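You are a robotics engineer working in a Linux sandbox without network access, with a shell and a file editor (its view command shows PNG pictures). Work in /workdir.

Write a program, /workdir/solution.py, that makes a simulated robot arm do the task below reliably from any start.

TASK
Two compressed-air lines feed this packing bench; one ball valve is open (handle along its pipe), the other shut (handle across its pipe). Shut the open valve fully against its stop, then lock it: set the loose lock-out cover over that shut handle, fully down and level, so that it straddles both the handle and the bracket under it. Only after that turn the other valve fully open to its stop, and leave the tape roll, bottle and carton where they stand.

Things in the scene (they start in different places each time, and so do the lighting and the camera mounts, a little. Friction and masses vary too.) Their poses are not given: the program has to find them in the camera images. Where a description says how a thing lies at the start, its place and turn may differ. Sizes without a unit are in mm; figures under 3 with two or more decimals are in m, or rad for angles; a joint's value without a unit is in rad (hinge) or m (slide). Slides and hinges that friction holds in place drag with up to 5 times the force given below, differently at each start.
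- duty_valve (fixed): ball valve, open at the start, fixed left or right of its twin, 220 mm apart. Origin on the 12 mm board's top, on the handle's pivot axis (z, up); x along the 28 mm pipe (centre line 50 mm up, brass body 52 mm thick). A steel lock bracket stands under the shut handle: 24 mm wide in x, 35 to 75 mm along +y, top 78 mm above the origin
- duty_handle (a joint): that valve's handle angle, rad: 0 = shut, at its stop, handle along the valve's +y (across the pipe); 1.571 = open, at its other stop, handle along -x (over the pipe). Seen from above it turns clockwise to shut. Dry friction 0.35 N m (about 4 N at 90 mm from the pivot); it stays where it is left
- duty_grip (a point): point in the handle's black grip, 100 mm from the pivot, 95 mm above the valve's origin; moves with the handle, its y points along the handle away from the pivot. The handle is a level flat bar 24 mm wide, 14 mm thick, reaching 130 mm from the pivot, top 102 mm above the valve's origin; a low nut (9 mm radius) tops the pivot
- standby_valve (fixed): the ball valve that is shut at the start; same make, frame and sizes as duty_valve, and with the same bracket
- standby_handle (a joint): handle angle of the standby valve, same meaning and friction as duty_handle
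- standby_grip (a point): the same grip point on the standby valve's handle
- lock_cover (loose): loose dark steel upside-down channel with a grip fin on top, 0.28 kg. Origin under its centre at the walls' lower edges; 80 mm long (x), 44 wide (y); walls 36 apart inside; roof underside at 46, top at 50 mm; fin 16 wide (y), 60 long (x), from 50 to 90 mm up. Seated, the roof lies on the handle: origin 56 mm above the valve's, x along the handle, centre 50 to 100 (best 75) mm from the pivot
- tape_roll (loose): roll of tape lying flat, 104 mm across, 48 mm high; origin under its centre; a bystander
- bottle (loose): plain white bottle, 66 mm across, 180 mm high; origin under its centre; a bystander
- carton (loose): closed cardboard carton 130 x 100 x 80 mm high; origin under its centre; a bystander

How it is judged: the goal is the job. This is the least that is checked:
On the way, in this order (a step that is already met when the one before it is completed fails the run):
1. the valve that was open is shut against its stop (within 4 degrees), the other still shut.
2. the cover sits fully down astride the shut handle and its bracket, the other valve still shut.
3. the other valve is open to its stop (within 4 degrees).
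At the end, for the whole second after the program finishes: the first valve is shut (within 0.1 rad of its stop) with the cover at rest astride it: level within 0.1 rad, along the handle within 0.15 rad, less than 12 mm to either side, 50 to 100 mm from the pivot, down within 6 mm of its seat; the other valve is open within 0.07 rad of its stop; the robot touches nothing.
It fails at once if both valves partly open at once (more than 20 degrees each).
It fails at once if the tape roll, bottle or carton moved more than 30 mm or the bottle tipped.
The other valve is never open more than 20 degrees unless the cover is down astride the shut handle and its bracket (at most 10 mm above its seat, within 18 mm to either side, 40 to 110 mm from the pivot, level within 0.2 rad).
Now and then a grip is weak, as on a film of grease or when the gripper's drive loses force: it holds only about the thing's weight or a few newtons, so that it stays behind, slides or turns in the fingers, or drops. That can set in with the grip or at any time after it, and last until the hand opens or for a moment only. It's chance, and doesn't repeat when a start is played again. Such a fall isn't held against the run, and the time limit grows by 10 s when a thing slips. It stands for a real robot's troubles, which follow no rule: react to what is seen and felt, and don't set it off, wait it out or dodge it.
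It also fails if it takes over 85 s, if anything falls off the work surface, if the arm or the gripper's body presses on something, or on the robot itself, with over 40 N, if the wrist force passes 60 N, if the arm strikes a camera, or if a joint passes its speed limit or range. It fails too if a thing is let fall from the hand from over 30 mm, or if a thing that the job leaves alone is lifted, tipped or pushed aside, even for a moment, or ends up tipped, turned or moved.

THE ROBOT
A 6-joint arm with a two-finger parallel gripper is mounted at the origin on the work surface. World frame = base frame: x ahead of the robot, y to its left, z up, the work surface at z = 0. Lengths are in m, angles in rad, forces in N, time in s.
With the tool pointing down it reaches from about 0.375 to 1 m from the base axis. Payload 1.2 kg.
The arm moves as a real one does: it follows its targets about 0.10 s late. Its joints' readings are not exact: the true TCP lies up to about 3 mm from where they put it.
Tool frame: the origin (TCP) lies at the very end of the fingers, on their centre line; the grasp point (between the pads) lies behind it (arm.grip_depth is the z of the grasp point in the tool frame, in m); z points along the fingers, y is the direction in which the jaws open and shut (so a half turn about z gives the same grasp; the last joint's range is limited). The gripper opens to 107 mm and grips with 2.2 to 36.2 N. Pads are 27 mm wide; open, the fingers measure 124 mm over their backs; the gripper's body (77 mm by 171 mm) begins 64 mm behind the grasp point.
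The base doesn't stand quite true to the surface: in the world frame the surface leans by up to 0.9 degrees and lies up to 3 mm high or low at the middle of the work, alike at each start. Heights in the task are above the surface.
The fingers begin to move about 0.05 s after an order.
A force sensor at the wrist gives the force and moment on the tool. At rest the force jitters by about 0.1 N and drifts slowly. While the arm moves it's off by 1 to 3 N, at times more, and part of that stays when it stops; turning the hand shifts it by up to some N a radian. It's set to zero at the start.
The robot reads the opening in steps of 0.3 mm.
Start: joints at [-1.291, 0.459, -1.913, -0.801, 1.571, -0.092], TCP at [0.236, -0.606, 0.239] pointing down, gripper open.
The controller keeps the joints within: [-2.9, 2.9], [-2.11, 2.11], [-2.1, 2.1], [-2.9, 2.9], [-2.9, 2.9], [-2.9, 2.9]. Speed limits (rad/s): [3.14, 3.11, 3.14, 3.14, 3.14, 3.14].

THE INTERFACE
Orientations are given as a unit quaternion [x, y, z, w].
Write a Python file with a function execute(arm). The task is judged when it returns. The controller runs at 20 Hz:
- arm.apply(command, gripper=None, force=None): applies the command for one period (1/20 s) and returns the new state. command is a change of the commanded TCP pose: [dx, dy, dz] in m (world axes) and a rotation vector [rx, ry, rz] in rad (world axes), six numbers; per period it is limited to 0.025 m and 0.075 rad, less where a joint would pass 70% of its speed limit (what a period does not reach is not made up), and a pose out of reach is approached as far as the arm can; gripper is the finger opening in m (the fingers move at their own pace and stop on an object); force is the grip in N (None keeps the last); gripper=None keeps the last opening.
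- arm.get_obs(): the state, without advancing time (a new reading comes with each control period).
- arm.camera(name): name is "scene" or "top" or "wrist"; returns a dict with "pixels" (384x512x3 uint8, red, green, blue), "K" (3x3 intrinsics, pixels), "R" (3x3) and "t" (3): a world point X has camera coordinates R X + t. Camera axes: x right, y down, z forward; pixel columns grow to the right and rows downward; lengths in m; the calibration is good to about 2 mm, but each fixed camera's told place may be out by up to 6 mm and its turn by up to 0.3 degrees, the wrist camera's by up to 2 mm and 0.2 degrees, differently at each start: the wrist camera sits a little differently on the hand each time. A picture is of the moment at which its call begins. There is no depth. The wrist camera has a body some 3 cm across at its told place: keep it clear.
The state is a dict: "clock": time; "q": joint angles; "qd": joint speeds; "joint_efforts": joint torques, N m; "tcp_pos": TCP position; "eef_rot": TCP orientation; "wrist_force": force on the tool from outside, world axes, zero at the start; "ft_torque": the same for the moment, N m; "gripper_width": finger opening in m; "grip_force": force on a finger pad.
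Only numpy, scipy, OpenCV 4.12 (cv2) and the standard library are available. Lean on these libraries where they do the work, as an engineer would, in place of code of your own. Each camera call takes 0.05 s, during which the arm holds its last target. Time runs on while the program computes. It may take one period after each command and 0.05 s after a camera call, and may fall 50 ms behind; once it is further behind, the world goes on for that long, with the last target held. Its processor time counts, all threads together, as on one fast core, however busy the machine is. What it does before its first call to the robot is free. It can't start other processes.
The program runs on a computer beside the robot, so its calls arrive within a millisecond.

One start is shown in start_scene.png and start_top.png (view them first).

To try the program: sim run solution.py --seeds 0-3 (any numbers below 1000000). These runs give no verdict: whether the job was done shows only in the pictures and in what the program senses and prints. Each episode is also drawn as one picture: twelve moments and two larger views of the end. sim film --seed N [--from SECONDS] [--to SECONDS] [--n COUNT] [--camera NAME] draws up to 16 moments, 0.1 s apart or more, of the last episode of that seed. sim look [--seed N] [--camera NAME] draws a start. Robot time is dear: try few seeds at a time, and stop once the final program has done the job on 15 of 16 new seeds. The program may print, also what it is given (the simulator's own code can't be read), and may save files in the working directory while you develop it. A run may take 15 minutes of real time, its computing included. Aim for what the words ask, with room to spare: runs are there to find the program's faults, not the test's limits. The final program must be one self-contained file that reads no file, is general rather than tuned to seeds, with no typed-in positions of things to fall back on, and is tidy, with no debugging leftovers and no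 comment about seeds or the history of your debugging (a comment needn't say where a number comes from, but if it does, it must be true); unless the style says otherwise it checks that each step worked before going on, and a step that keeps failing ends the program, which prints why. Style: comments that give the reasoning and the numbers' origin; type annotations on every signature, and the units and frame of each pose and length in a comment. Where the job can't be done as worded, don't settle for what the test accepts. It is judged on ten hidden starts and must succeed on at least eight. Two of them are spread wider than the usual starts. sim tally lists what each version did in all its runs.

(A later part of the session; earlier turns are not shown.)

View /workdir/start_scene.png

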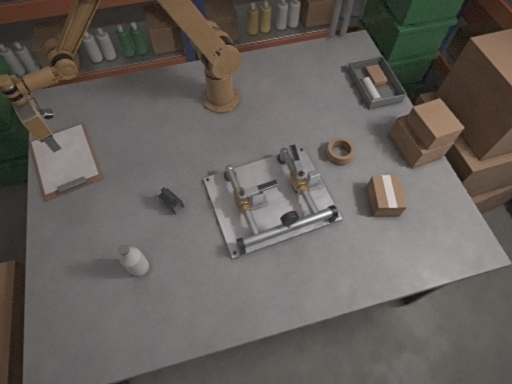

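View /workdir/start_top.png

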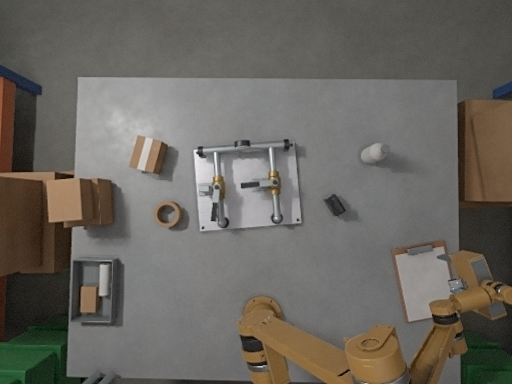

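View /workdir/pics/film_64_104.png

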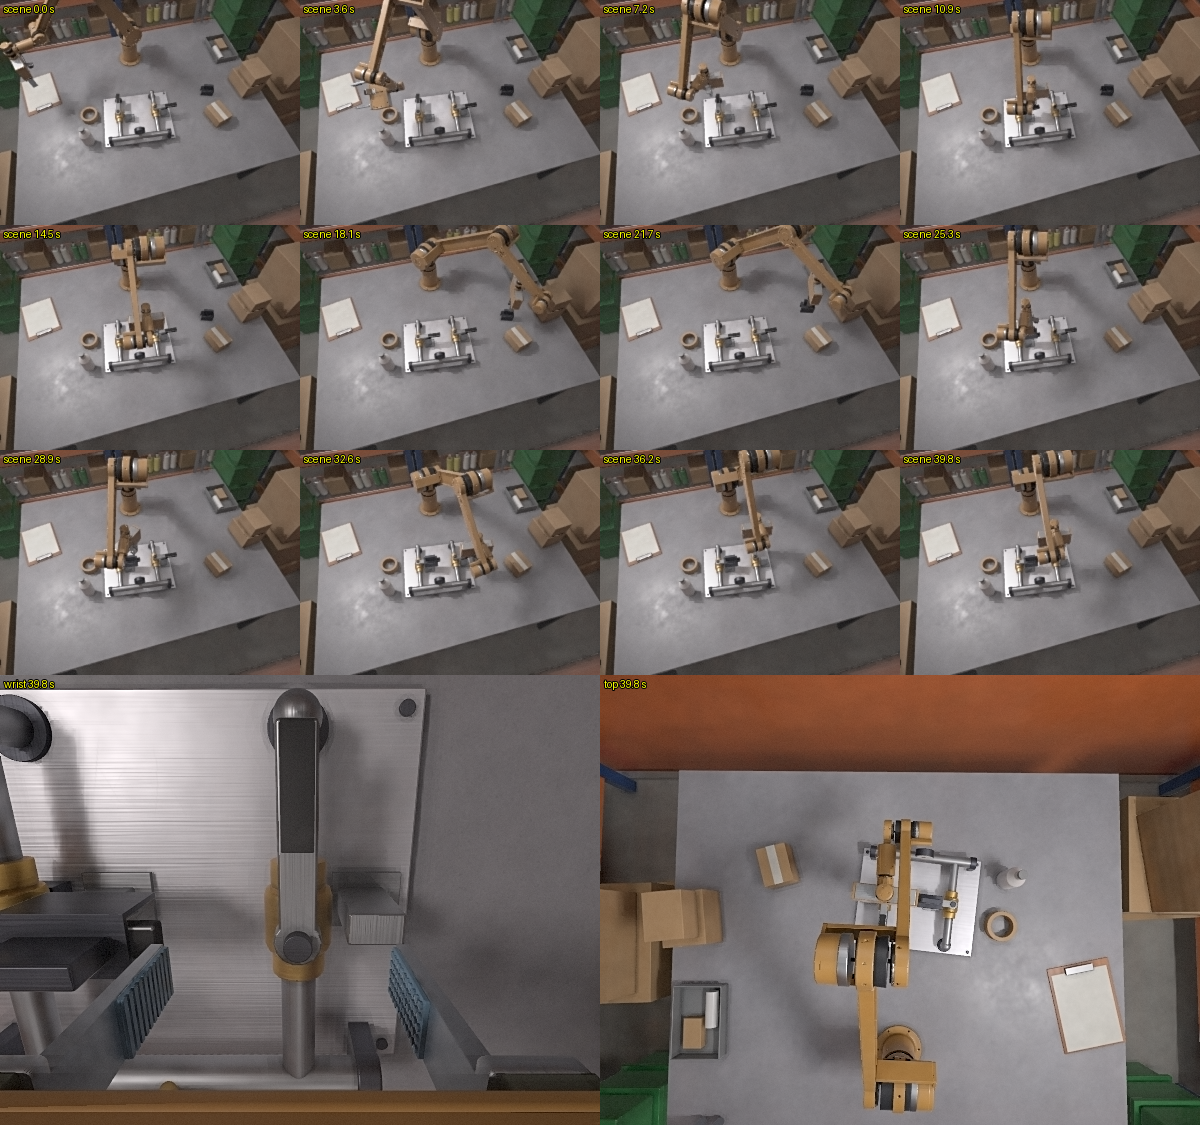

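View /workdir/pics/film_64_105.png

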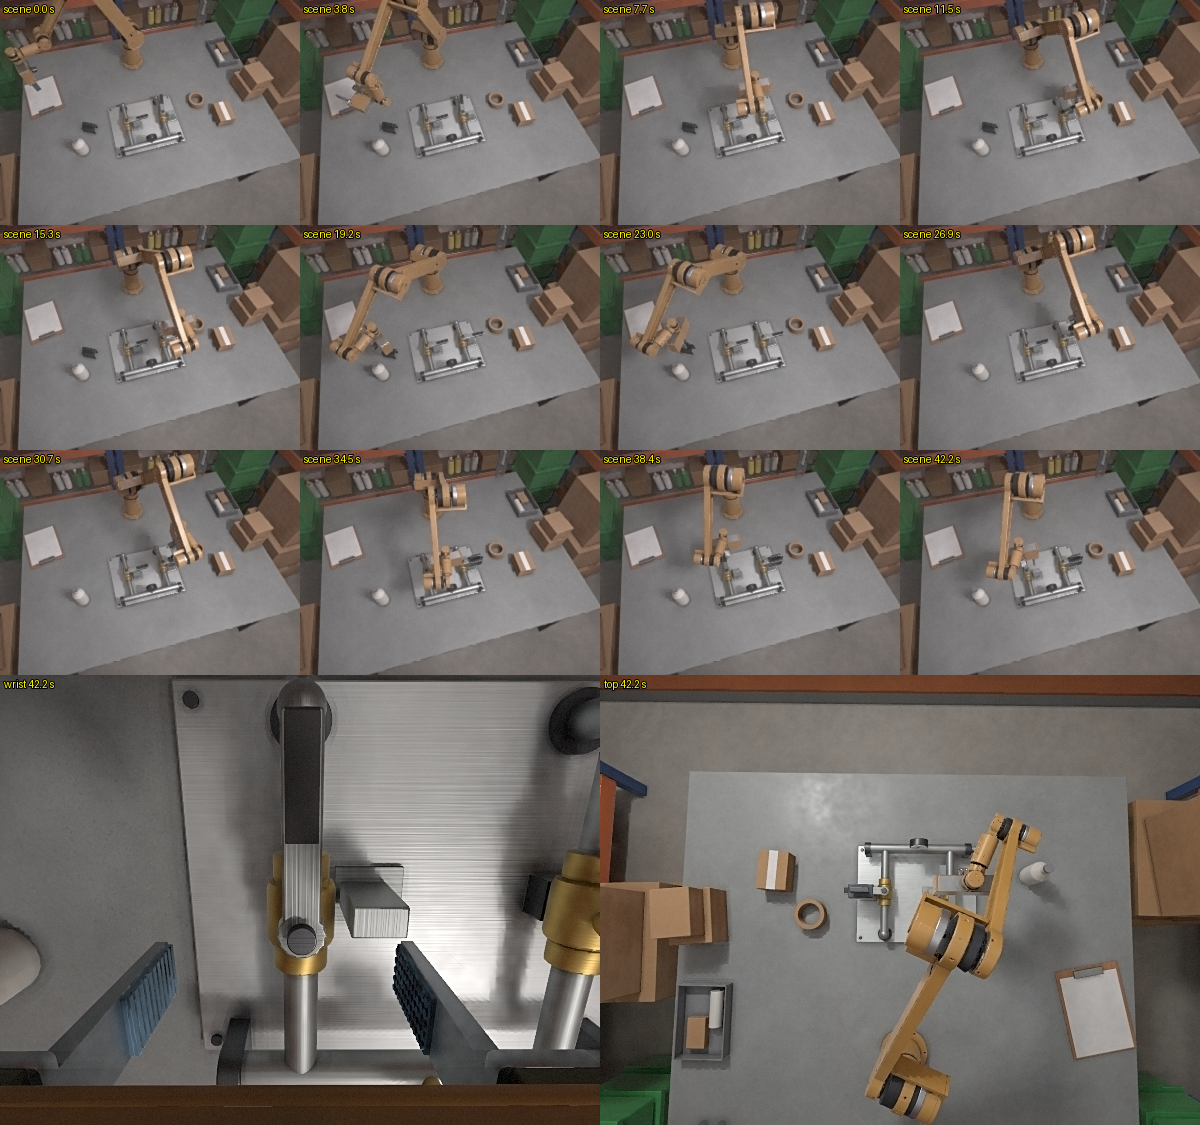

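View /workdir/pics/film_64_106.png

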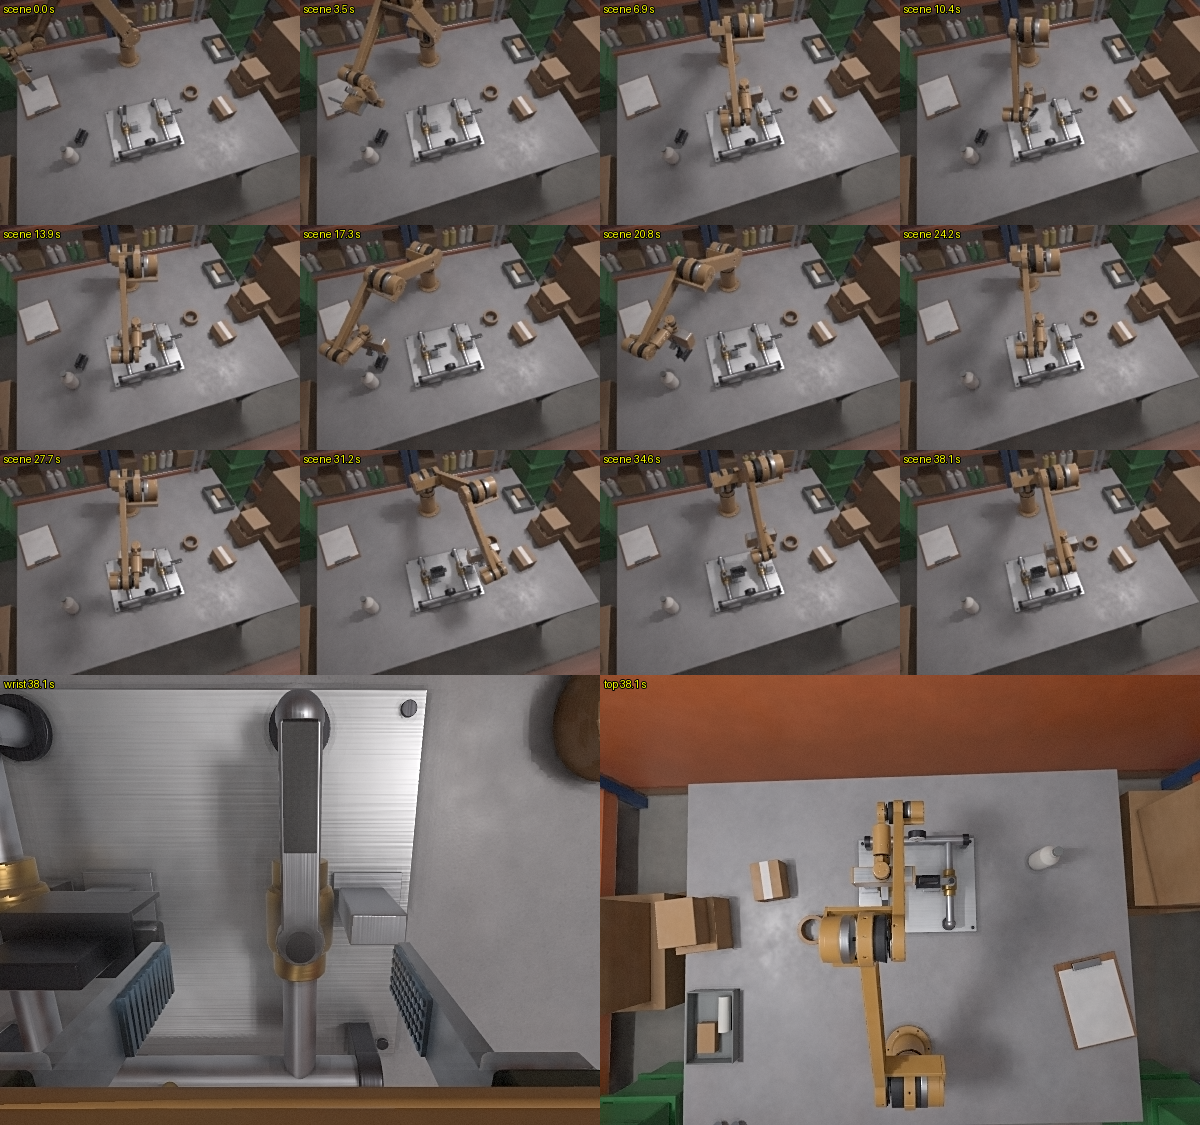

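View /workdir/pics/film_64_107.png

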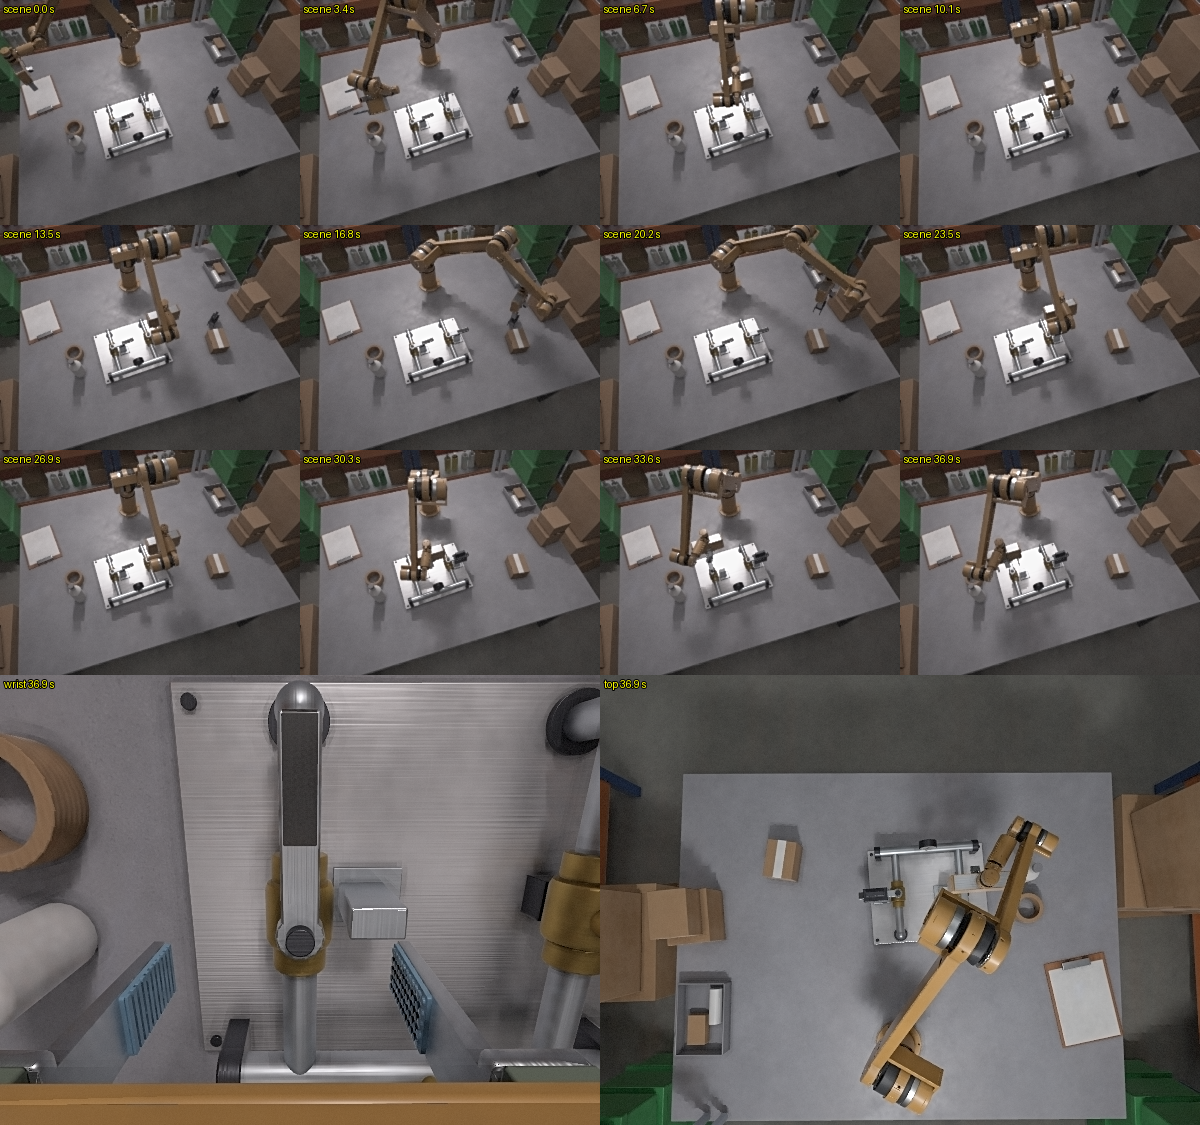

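```bash
cd /workdir && sim run solution.py --seeds 108-111
```

```text
seed 108: ran (40.58 s, 2.03 s of it while the program computed)
  peaks (forces smoothed over 0.04 s; joint_speed as a share of its limit): {'wrist_N': 21.3, 'joint_speed': 0.43}
  printed:
      5.7 s  the left valve is the open one
     14.3 s  shut: felt the stop, and the handle is seen within 0.4 degrees of it
     31.1 s  locked: the cover is seen down astride the handle
     39.2 s  open: felt the stop, and the handle is seen within 0.3 degrees of it
seed 109: ran (38.86 s, 1.61 s of it while the program computed)
  peaks (forces smoothed over 0.04 s; joint_speed as a share of its limit): {'wrist_N': 19.83, 'joint_speed': 0.43}
  printed:
      5.6 s  the right valve is the open one
     14.3 s  shut: felt the stop, and the handle is seen within 0.3 degrees of it
     29.0 s  locked: the cover is seen down astride the handle
     37.5 s  open: felt the stop, and the handle is seen within 0.4 degrees of it
seed 110: ran (39.48 s, 2.63 s of it while the program computed)
  peaks (forces smoothed over 0.04 s; joint_speed as a share of its limit): {'wrist_N': 20.95, 'joint_speed': 0.41}
  printed:
      6.5 s  the right valve is the open one
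     15.2 s  shut: felt the stop, and the handle is seen within 0.2 degrees of it
     29.4 s  locked: the cover is seen down astride the handle
     38.1 s  open: felt the stop, and the handle is seen within 0.1 degrees of it
seed 111: ran (41.47 s, 1.67 s of it while the program computed)
  peaks (forces smoothed over 0.04 s; joint_speed as a share of its limit): {'wrist_N': 19.05, 'joint_speed': 0.4}
  printed:
      5.4 s  the right valve is the open one
     13.9 s  shut: felt the stop, and the handle is seen within 1.4 degrees of it
     31.7 s  locked: the cover is seen down astride the handle
     40.1 s  open: felt the stop, and the handle is seen within 0.2 degrees of it
seed 108 drawn, picture: /workdir/pics/film_68_108.png
seed 109 drawn, picture: /workdir/pics/film_68_109.png
seed 110 drawn, picture: /workdir/pics/film_68_110.png
seed 111 drawn, picture: /workdir/pics/film_68_111.png
4 run
```

View /workdir/pics/film_68_108.png

View /workdir/pics/film_68_109.png

View /workdir/pics/film_68_110.png

View /workdir/pics/film_68_111.png

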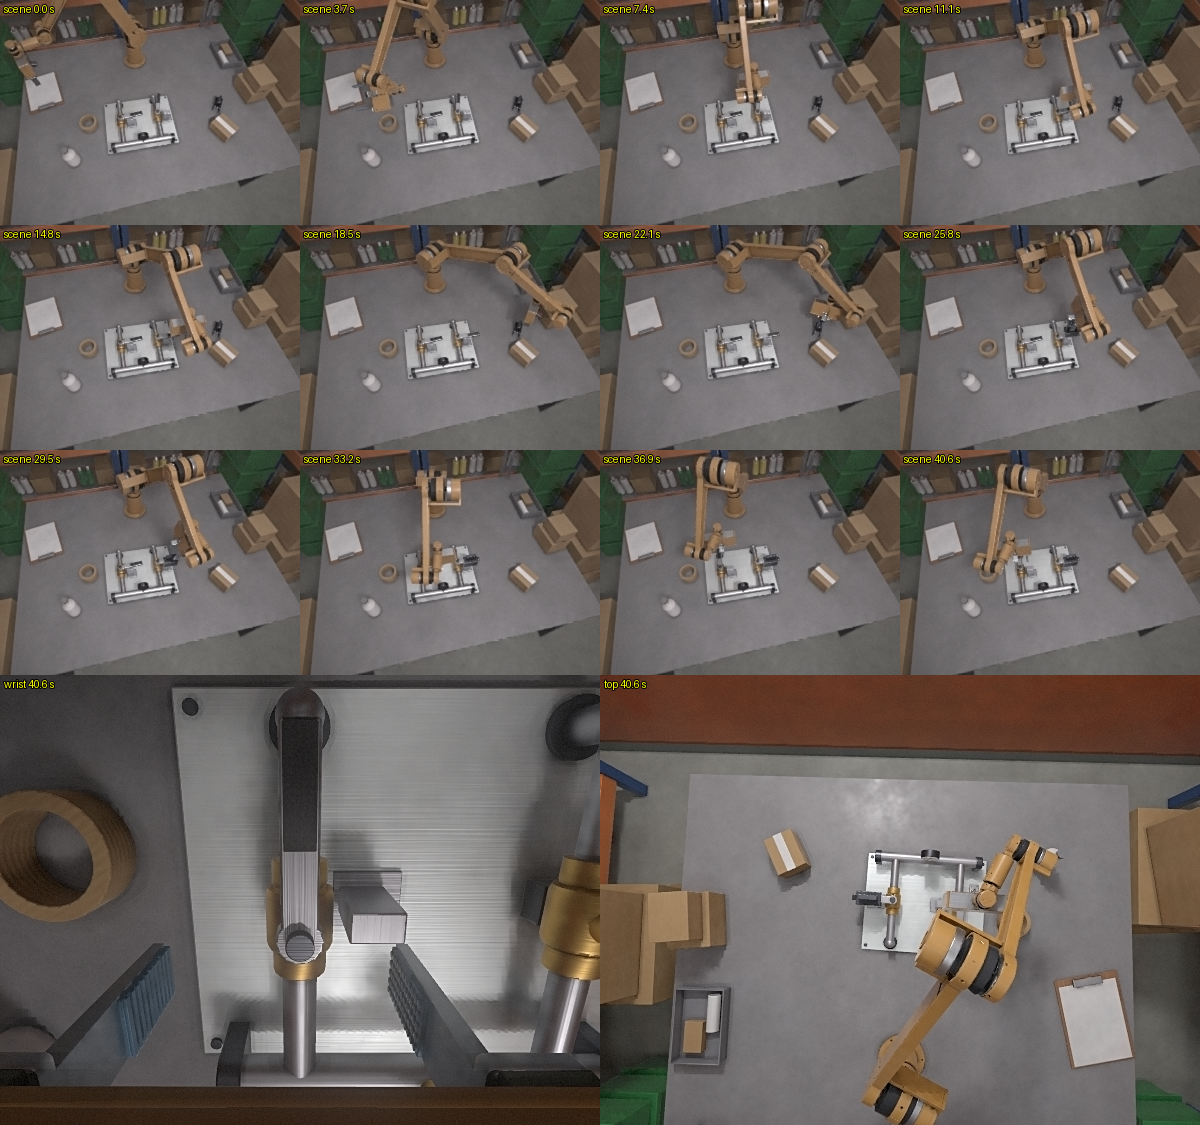

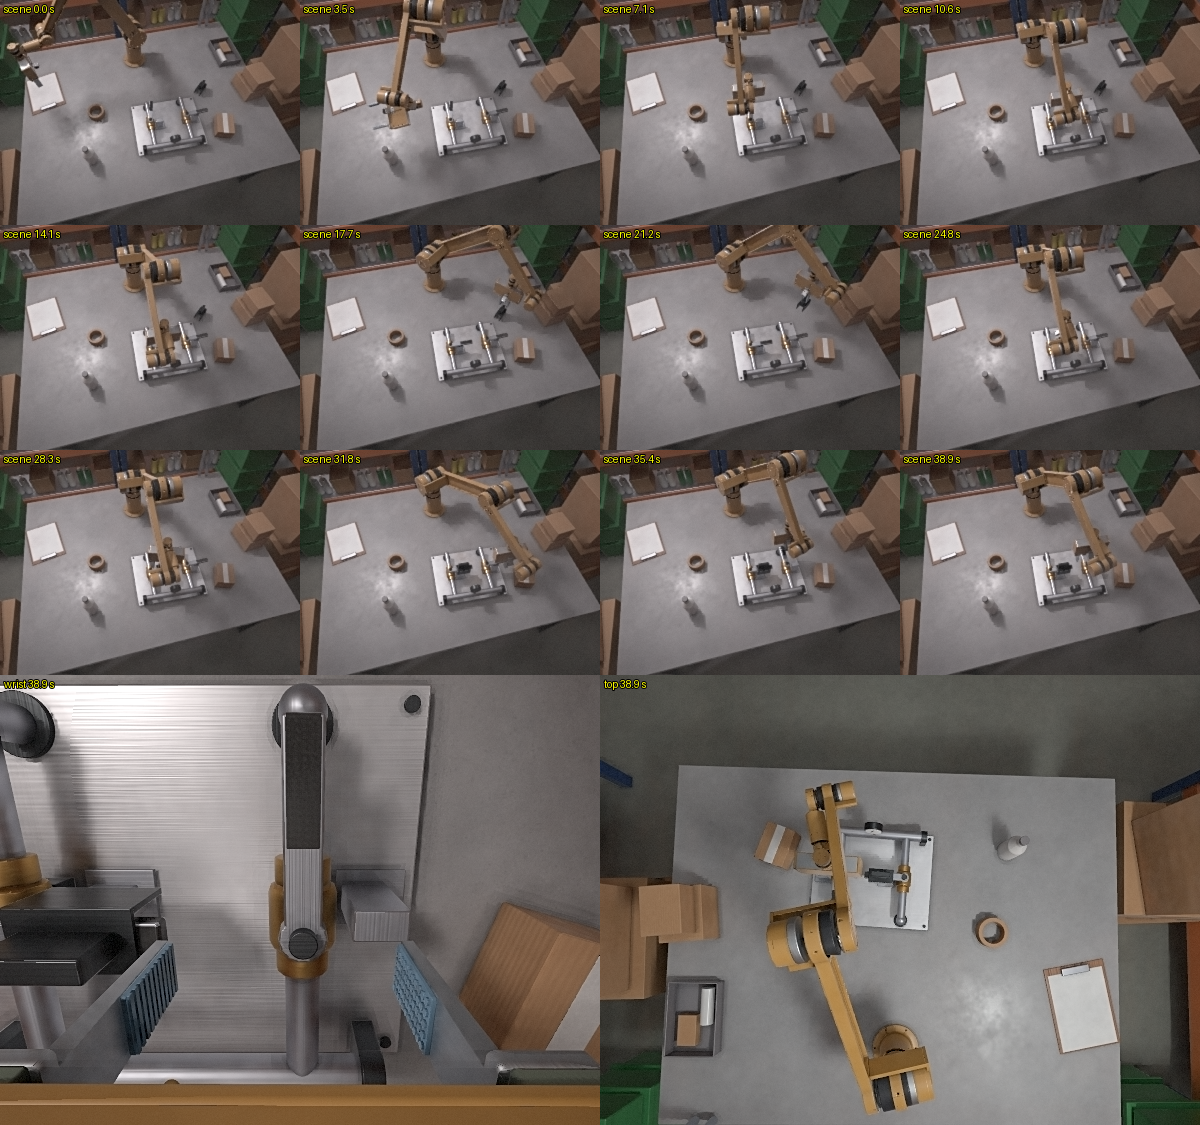

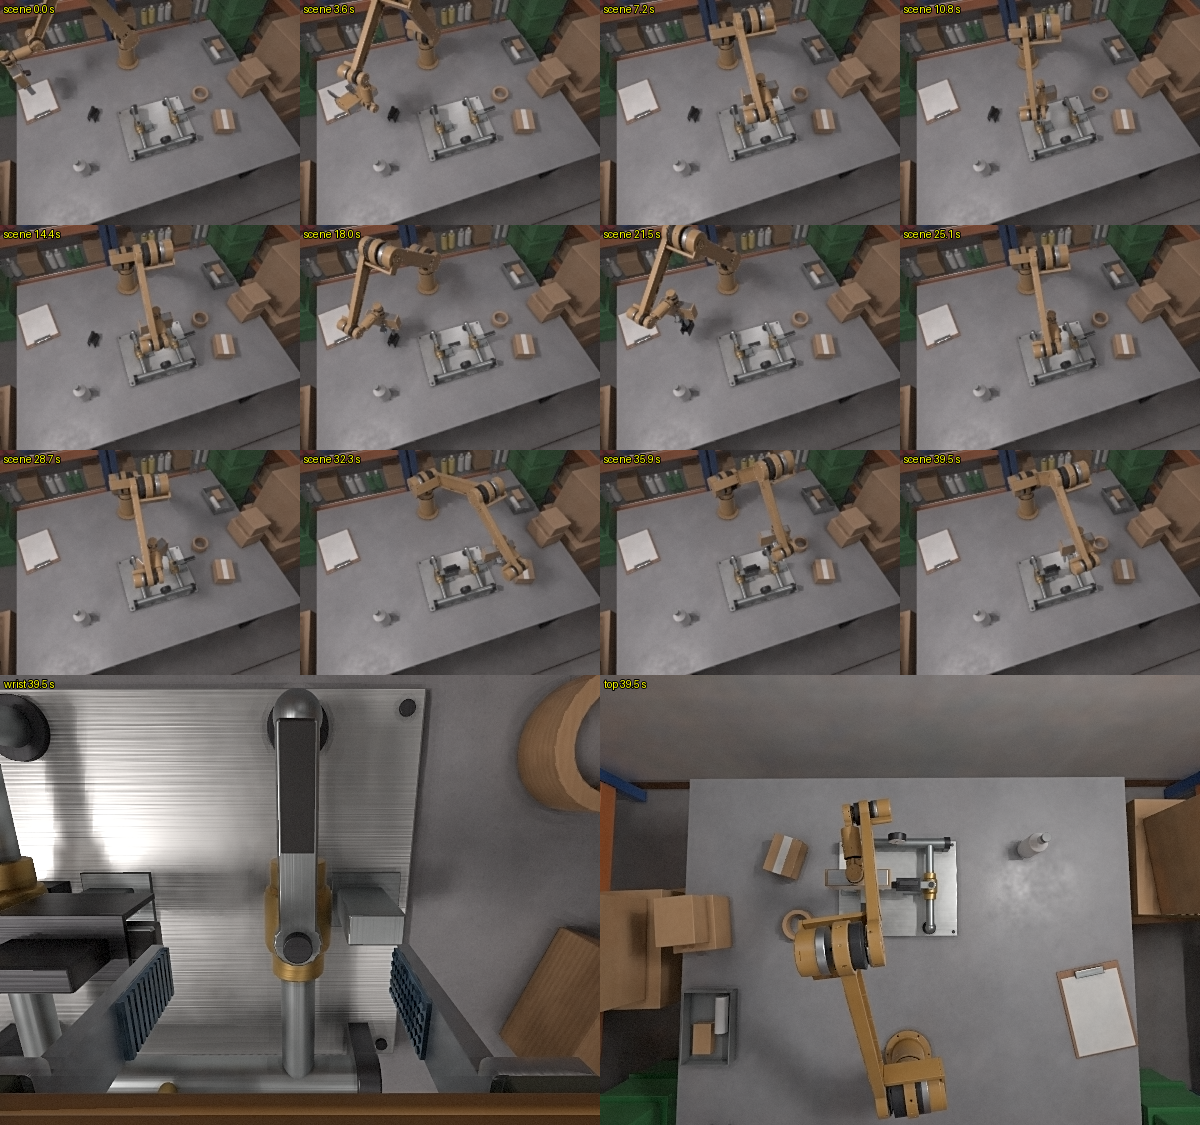

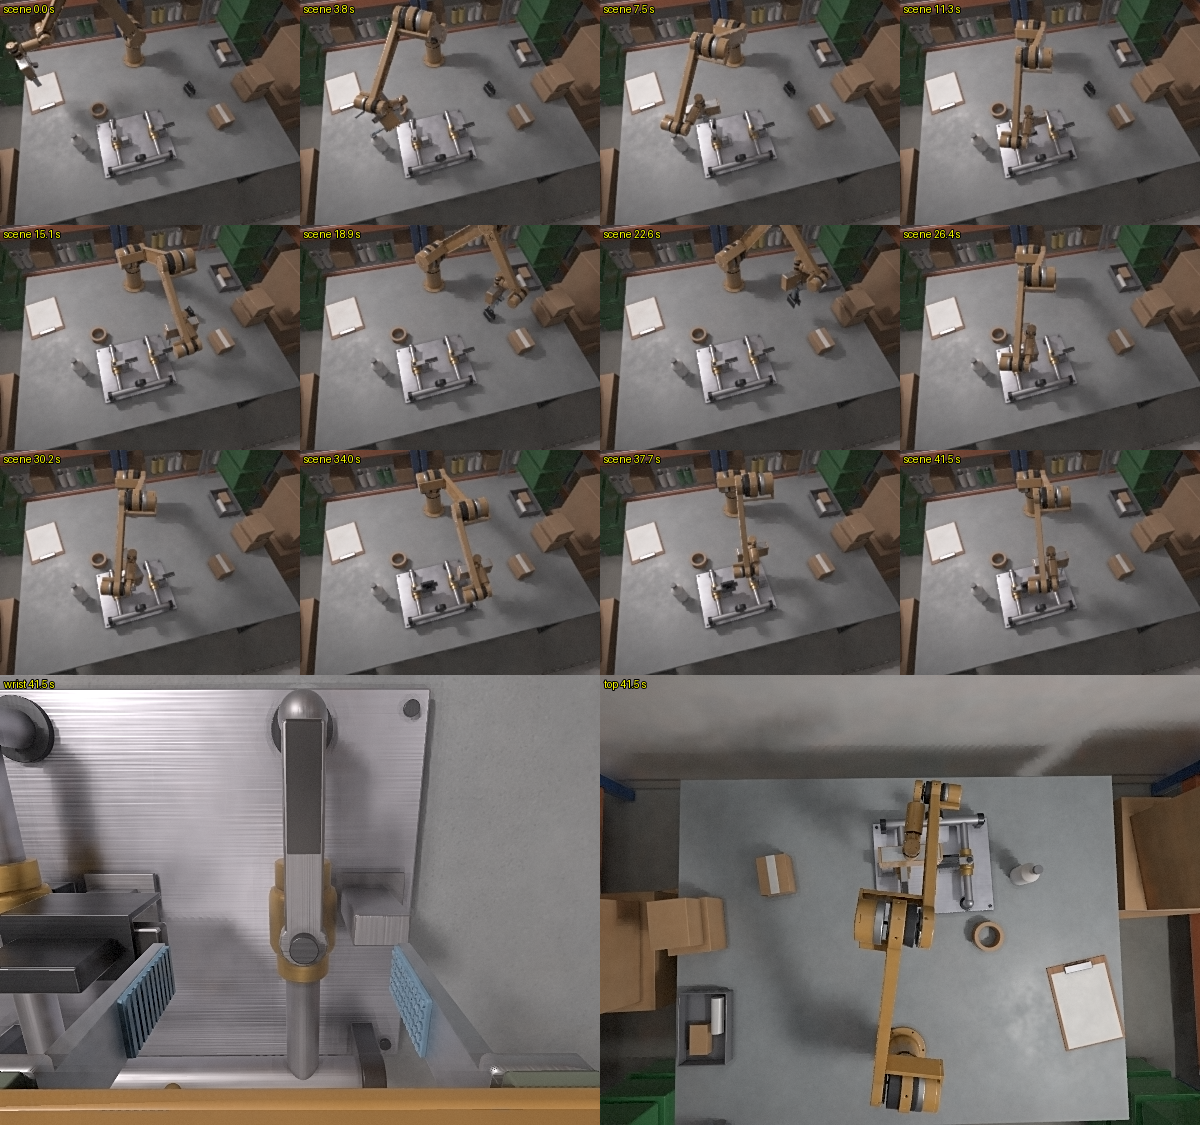

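```bash
cd /workdir && sim run solution.py --seeds 112-115
```

```text
seed 112: ran (52.08 s, 1.88 s of it while the program computed)
  peaks (forces smoothed over 0.04 s; joint_speed as a share of its limit): {'wrist_N': 15.83, 'joint_speed': 0.47}
  printed:
      5.2 s  the right valve is the open one
     13.9 s  shut: felt the stop, and the handle is seen within 0.3 degrees of it
     19.1 s  the grip failed while lifting
     25.9 s  the grip failed while lifting
     42.4 s  locked: the cover is seen down astride the handle
     50.7 s  open: felt the stop, and the handle is seen within 0.2 degrees of it
seed 113: ran (40.64 s, 1.54 s of it while the program computed)
  peaks (forces smoothed over 0.04 s; joint_speed as a share of its limit): {'wrist_N': 20.39, 'joint_speed': 0.44}
  printed:
      5.4 s  the left valve is the open one
     14.1 s  shut: felt the stop, and the handle is seen within 1.0 degrees of it
     30.7 s  locked: the cover is seen down astride the handle
     39.3 s  open: felt the stop, and the handle is seen within 0.0 degrees of it
seed 114: ran (39.97 s, 1.92 s of it while the program computed)
  peaks (forces smoothed over 0.04 s; joint_speed as a share of its limit): {'wrist_N': 20.7, 'joint_speed': 0.42}
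  printed:
      5.8 s  the right valve is the open one
     14.1 s  shut: felt the stop, and the handle is seen within 0.4 degrees of it
     30.3 s  locked: the cover is seen down astride the handle
     38.6 s  open: felt the stop, and the handle is seen within 0.2 degrees of it
seed 115: ran (40.97 s, 1.72 s of it while the program computed)
  peaks (forces smoothed over 0.04 s; joint_speed as a share of its limit): {'wrist_N': 19.63, 'joint_speed': 0.43}
  printed:
      5.7 s  the left valve is the open one
     14.4 s  shut: felt the stop, and the handle is seen within 1.4 degrees of it
     29.4 s  locked: the cover is seen down astride the handle
     39.6 s  open: felt the stop, and the handle is seen within 0.3 degrees of it
seed 112 drawn, picture: /workdir/pics/film_72_112.png
seed 113 drawn, picture: /workdir/pics/film_72_113.png
seed 114 drawn, picture: /workdir/pics/film_72_114.png
seed 115 drawn, picture: /workdir/pics/film_72_115.png
4 run
```

View /workdir/pics/film_72_112.png

View /workdir/pics/film_72_113.png

View /workdir/pics/film_72_114.png

View /workdir/pics/film_72_115.png

```bash
cd /workdir && md5sum solution.py && sim tally; grep -nEi "DBG|seed|pickle|open\(|TODO|debug" solution.py; grep -nE "^(import|from) " solution.py
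```

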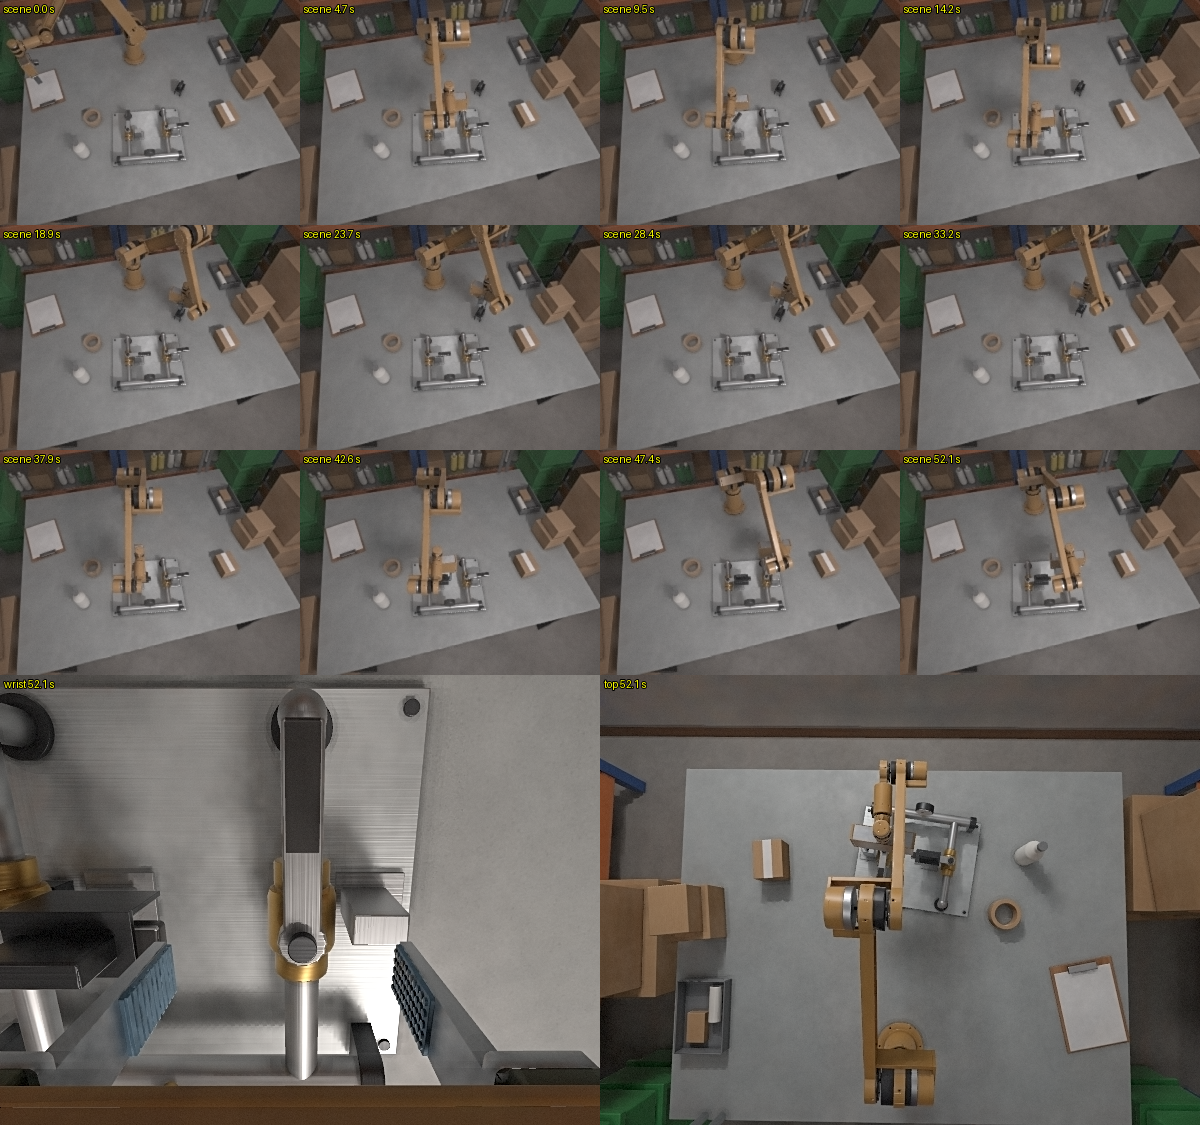

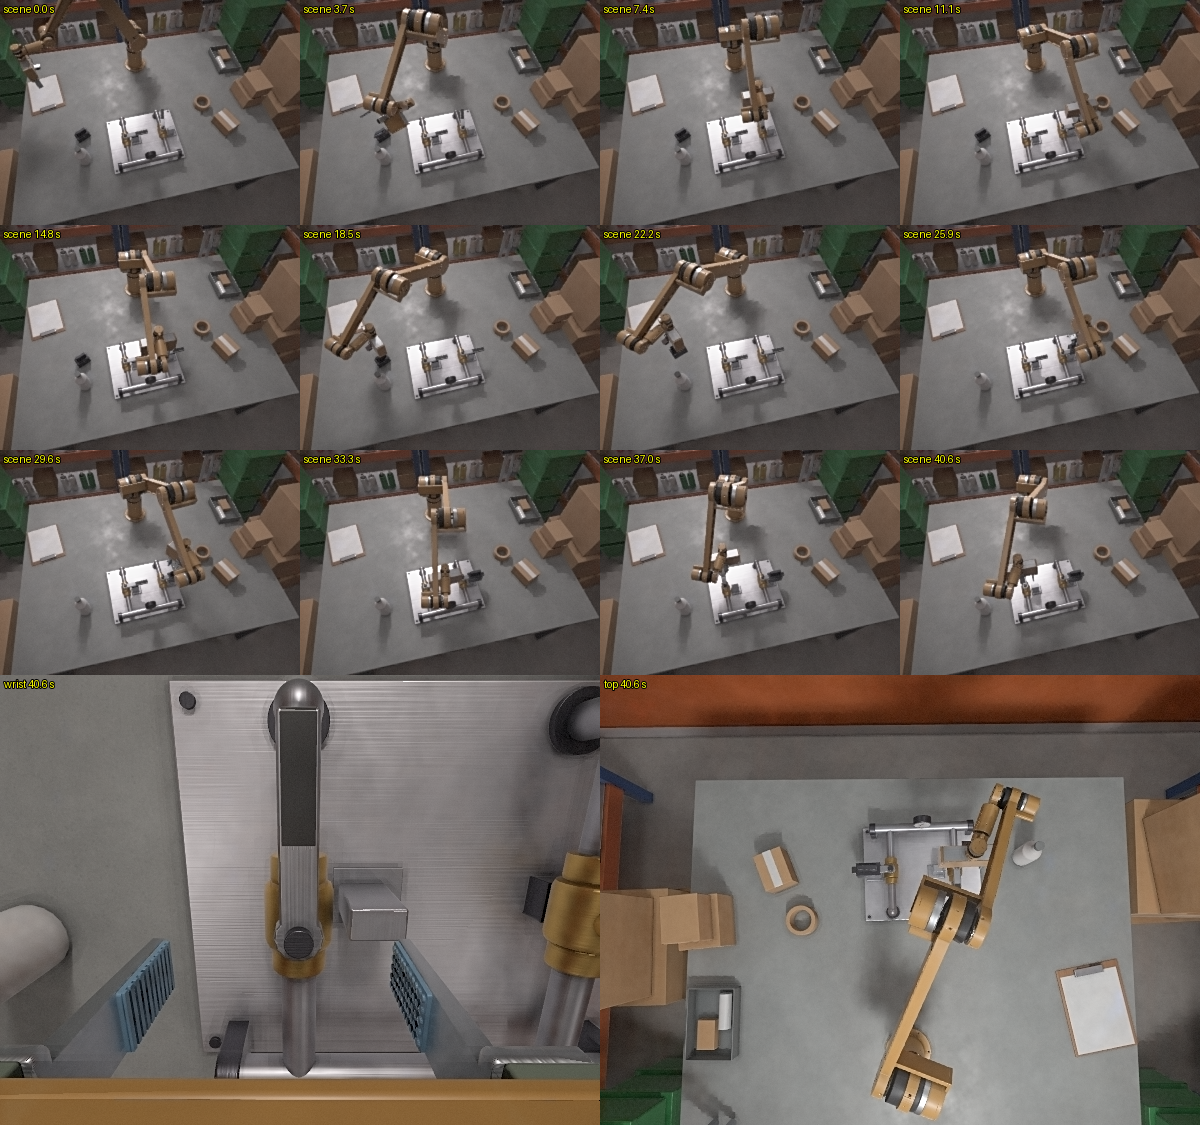

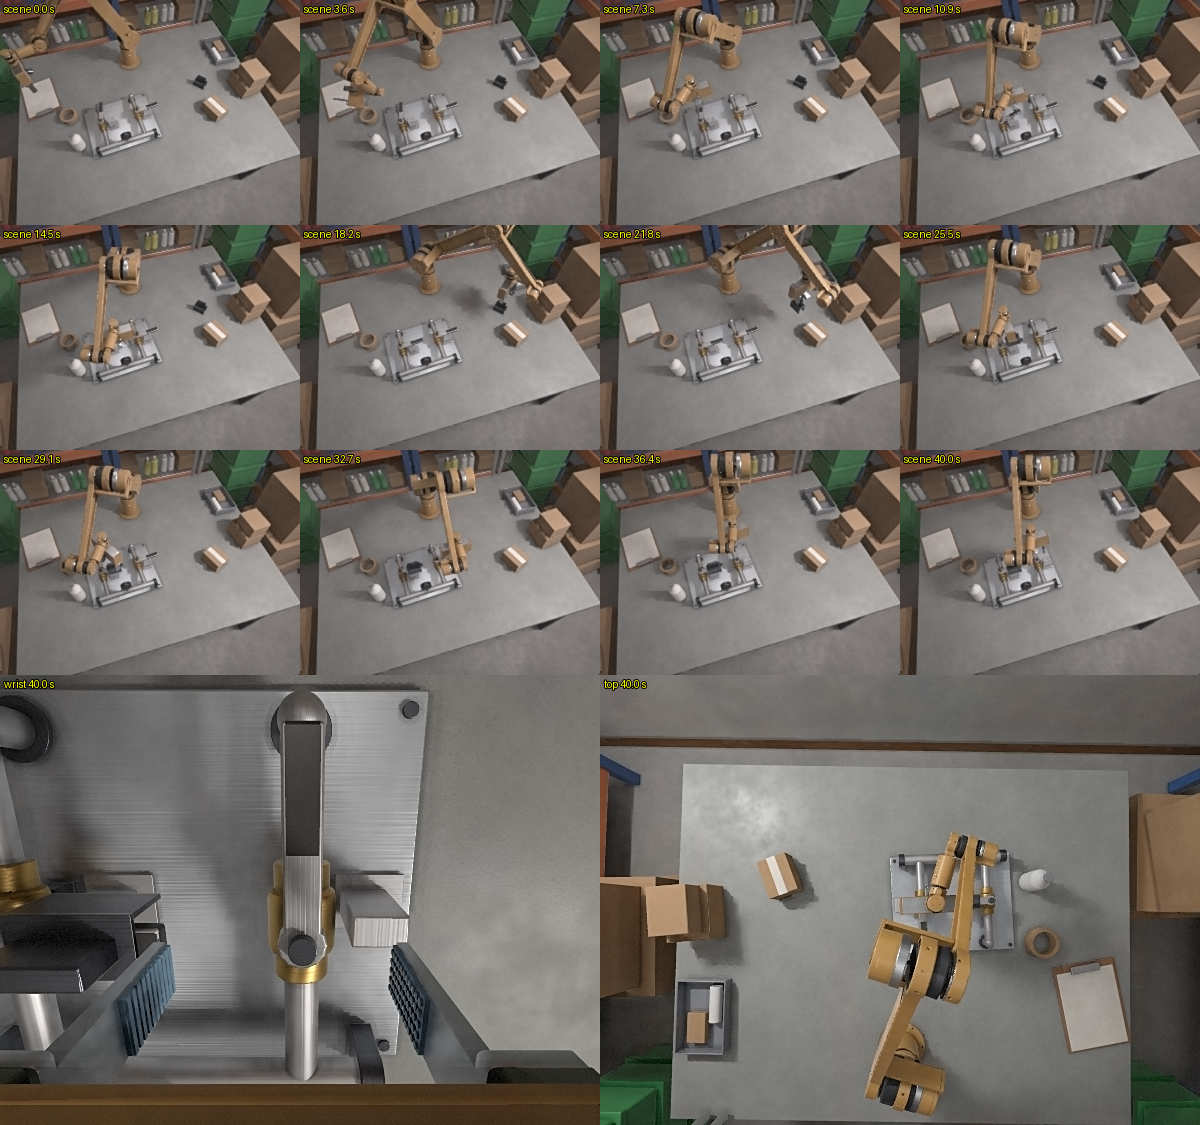

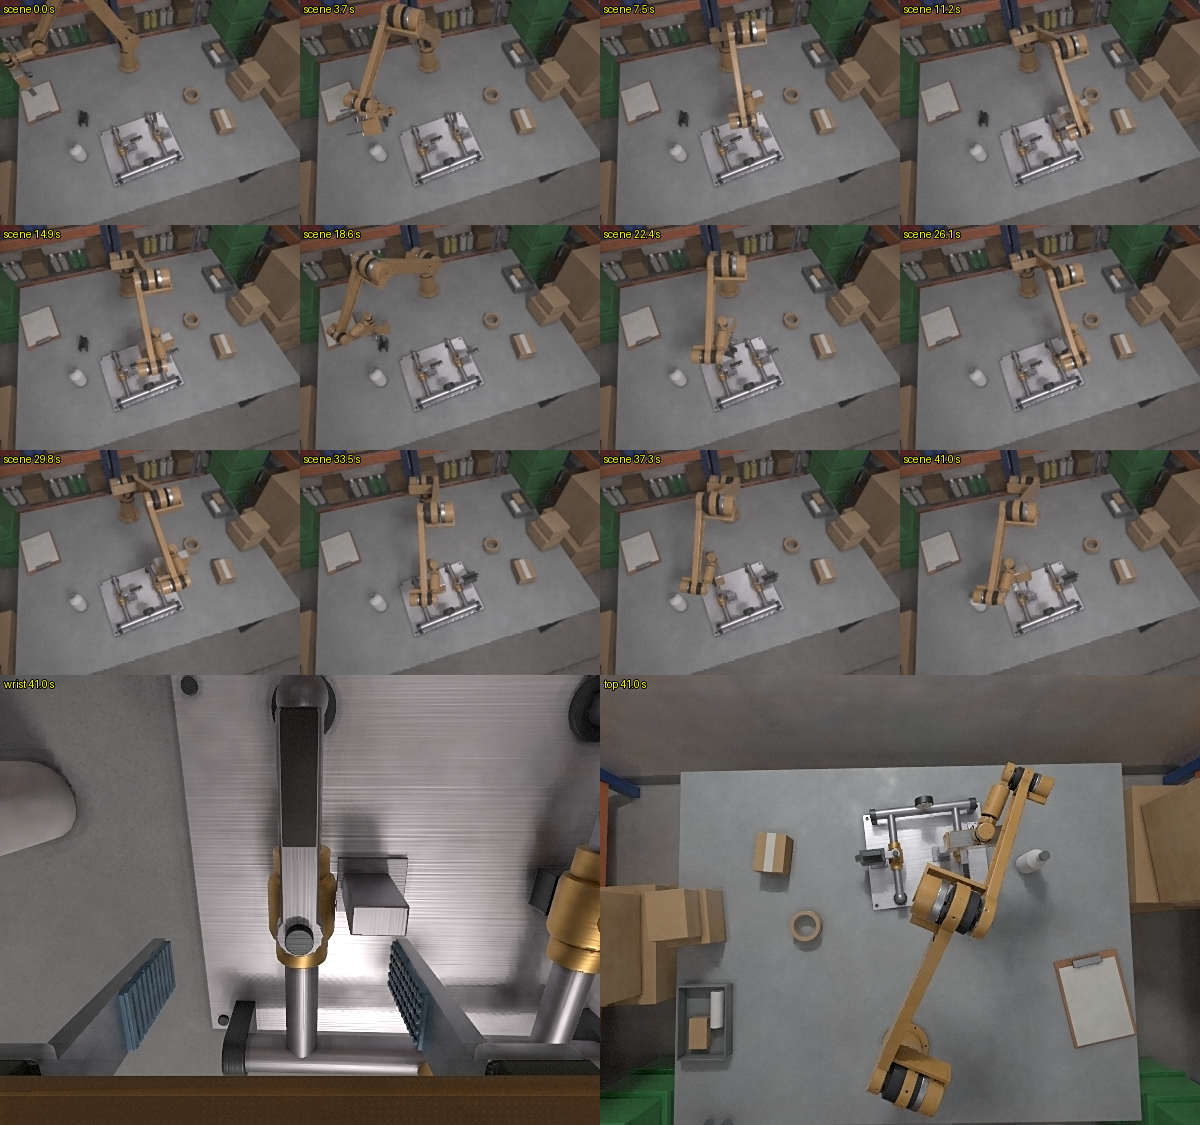

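```text
01cc28fcbd7d60a0aa05a21b9863d617  solution.py
versions 1-3: 18 runs
version 4, probe3.py: 1 runs, on seeds 0; peak wrist force 0 N, highest fall 0 mm, largest shift of a thing to be left alone 0 mm
version 5, dev.py: 7 runs, on seeds 0-6; peak wrist force 21 N, highest fall 0 mm, largest shift of a thing to be left alone 0 mm
version 6, dev.py: 2 runs, on seeds 6-7; peak wrist force 22 N, highest fall 0 mm, largest shift of a thing to be left alone 0 mm
version 7, drop.py: 4 runs, on seeds 8-11; peak wrist force 21 N, highest fall 93 mm, largest shift of a thing to be left alone 0 mm
version 8, drop.py: 5 runs, on seeds 10-14; peak wrist force 21 N, highest fall 114 mm, largest shift of a thing to be left alone 0 mm
version 9, drop.py: 4 runs, on seeds 10,15-17; peak wrist force 21 N, highest fall 94 mm, largest shift of a thing to be left alone 0 mm
version 10, dev.py: 6 runs, on seeds 20-25; peak wrist force 21 N, highest fall 0 mm, largest shift of a thing to be left alone 0 mm
version 11, slide.py: 3 runs, on seeds 7,25-26; peak wrist force 21 N, highest fall 0 mm, largest shift of a thing to be left alone 0 mm
version 12, dev.py: 2 runs, on seeds 25-26; peak wrist force 21 N, highest fall 0 mm, largest shift of a thing to be left alone 0 mm
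version 13, drop.py: 2 runs, on seeds 10,17; peak wrist force 16 N, highest fall 92 mm, largest shift of a thing to be left alone 4 mm
version 14, drop.py: 2 runs, on seeds 14-15; peak wrist force 20 N, highest fall 62 mm, largest shift of a thing to be left alone 0 mm
version 15, solution.py as it stands: 16 runs, on seeds 100-115; peak wrist force 21 N, highest fall 0 mm, largest shift of a thing to be left alone 0 mm
15:from __future__ import annotations
17:import copy
18:import itertools
19:from dataclasses import dataclass, field, replace
20:from typing import Any, Callable, Sequence
22:import cv2
23:import numpy as np
24:from scipy import ndimage
25:from scipy.optimize import least_squares
26:from scipy.spatial.transform import Rotation
```

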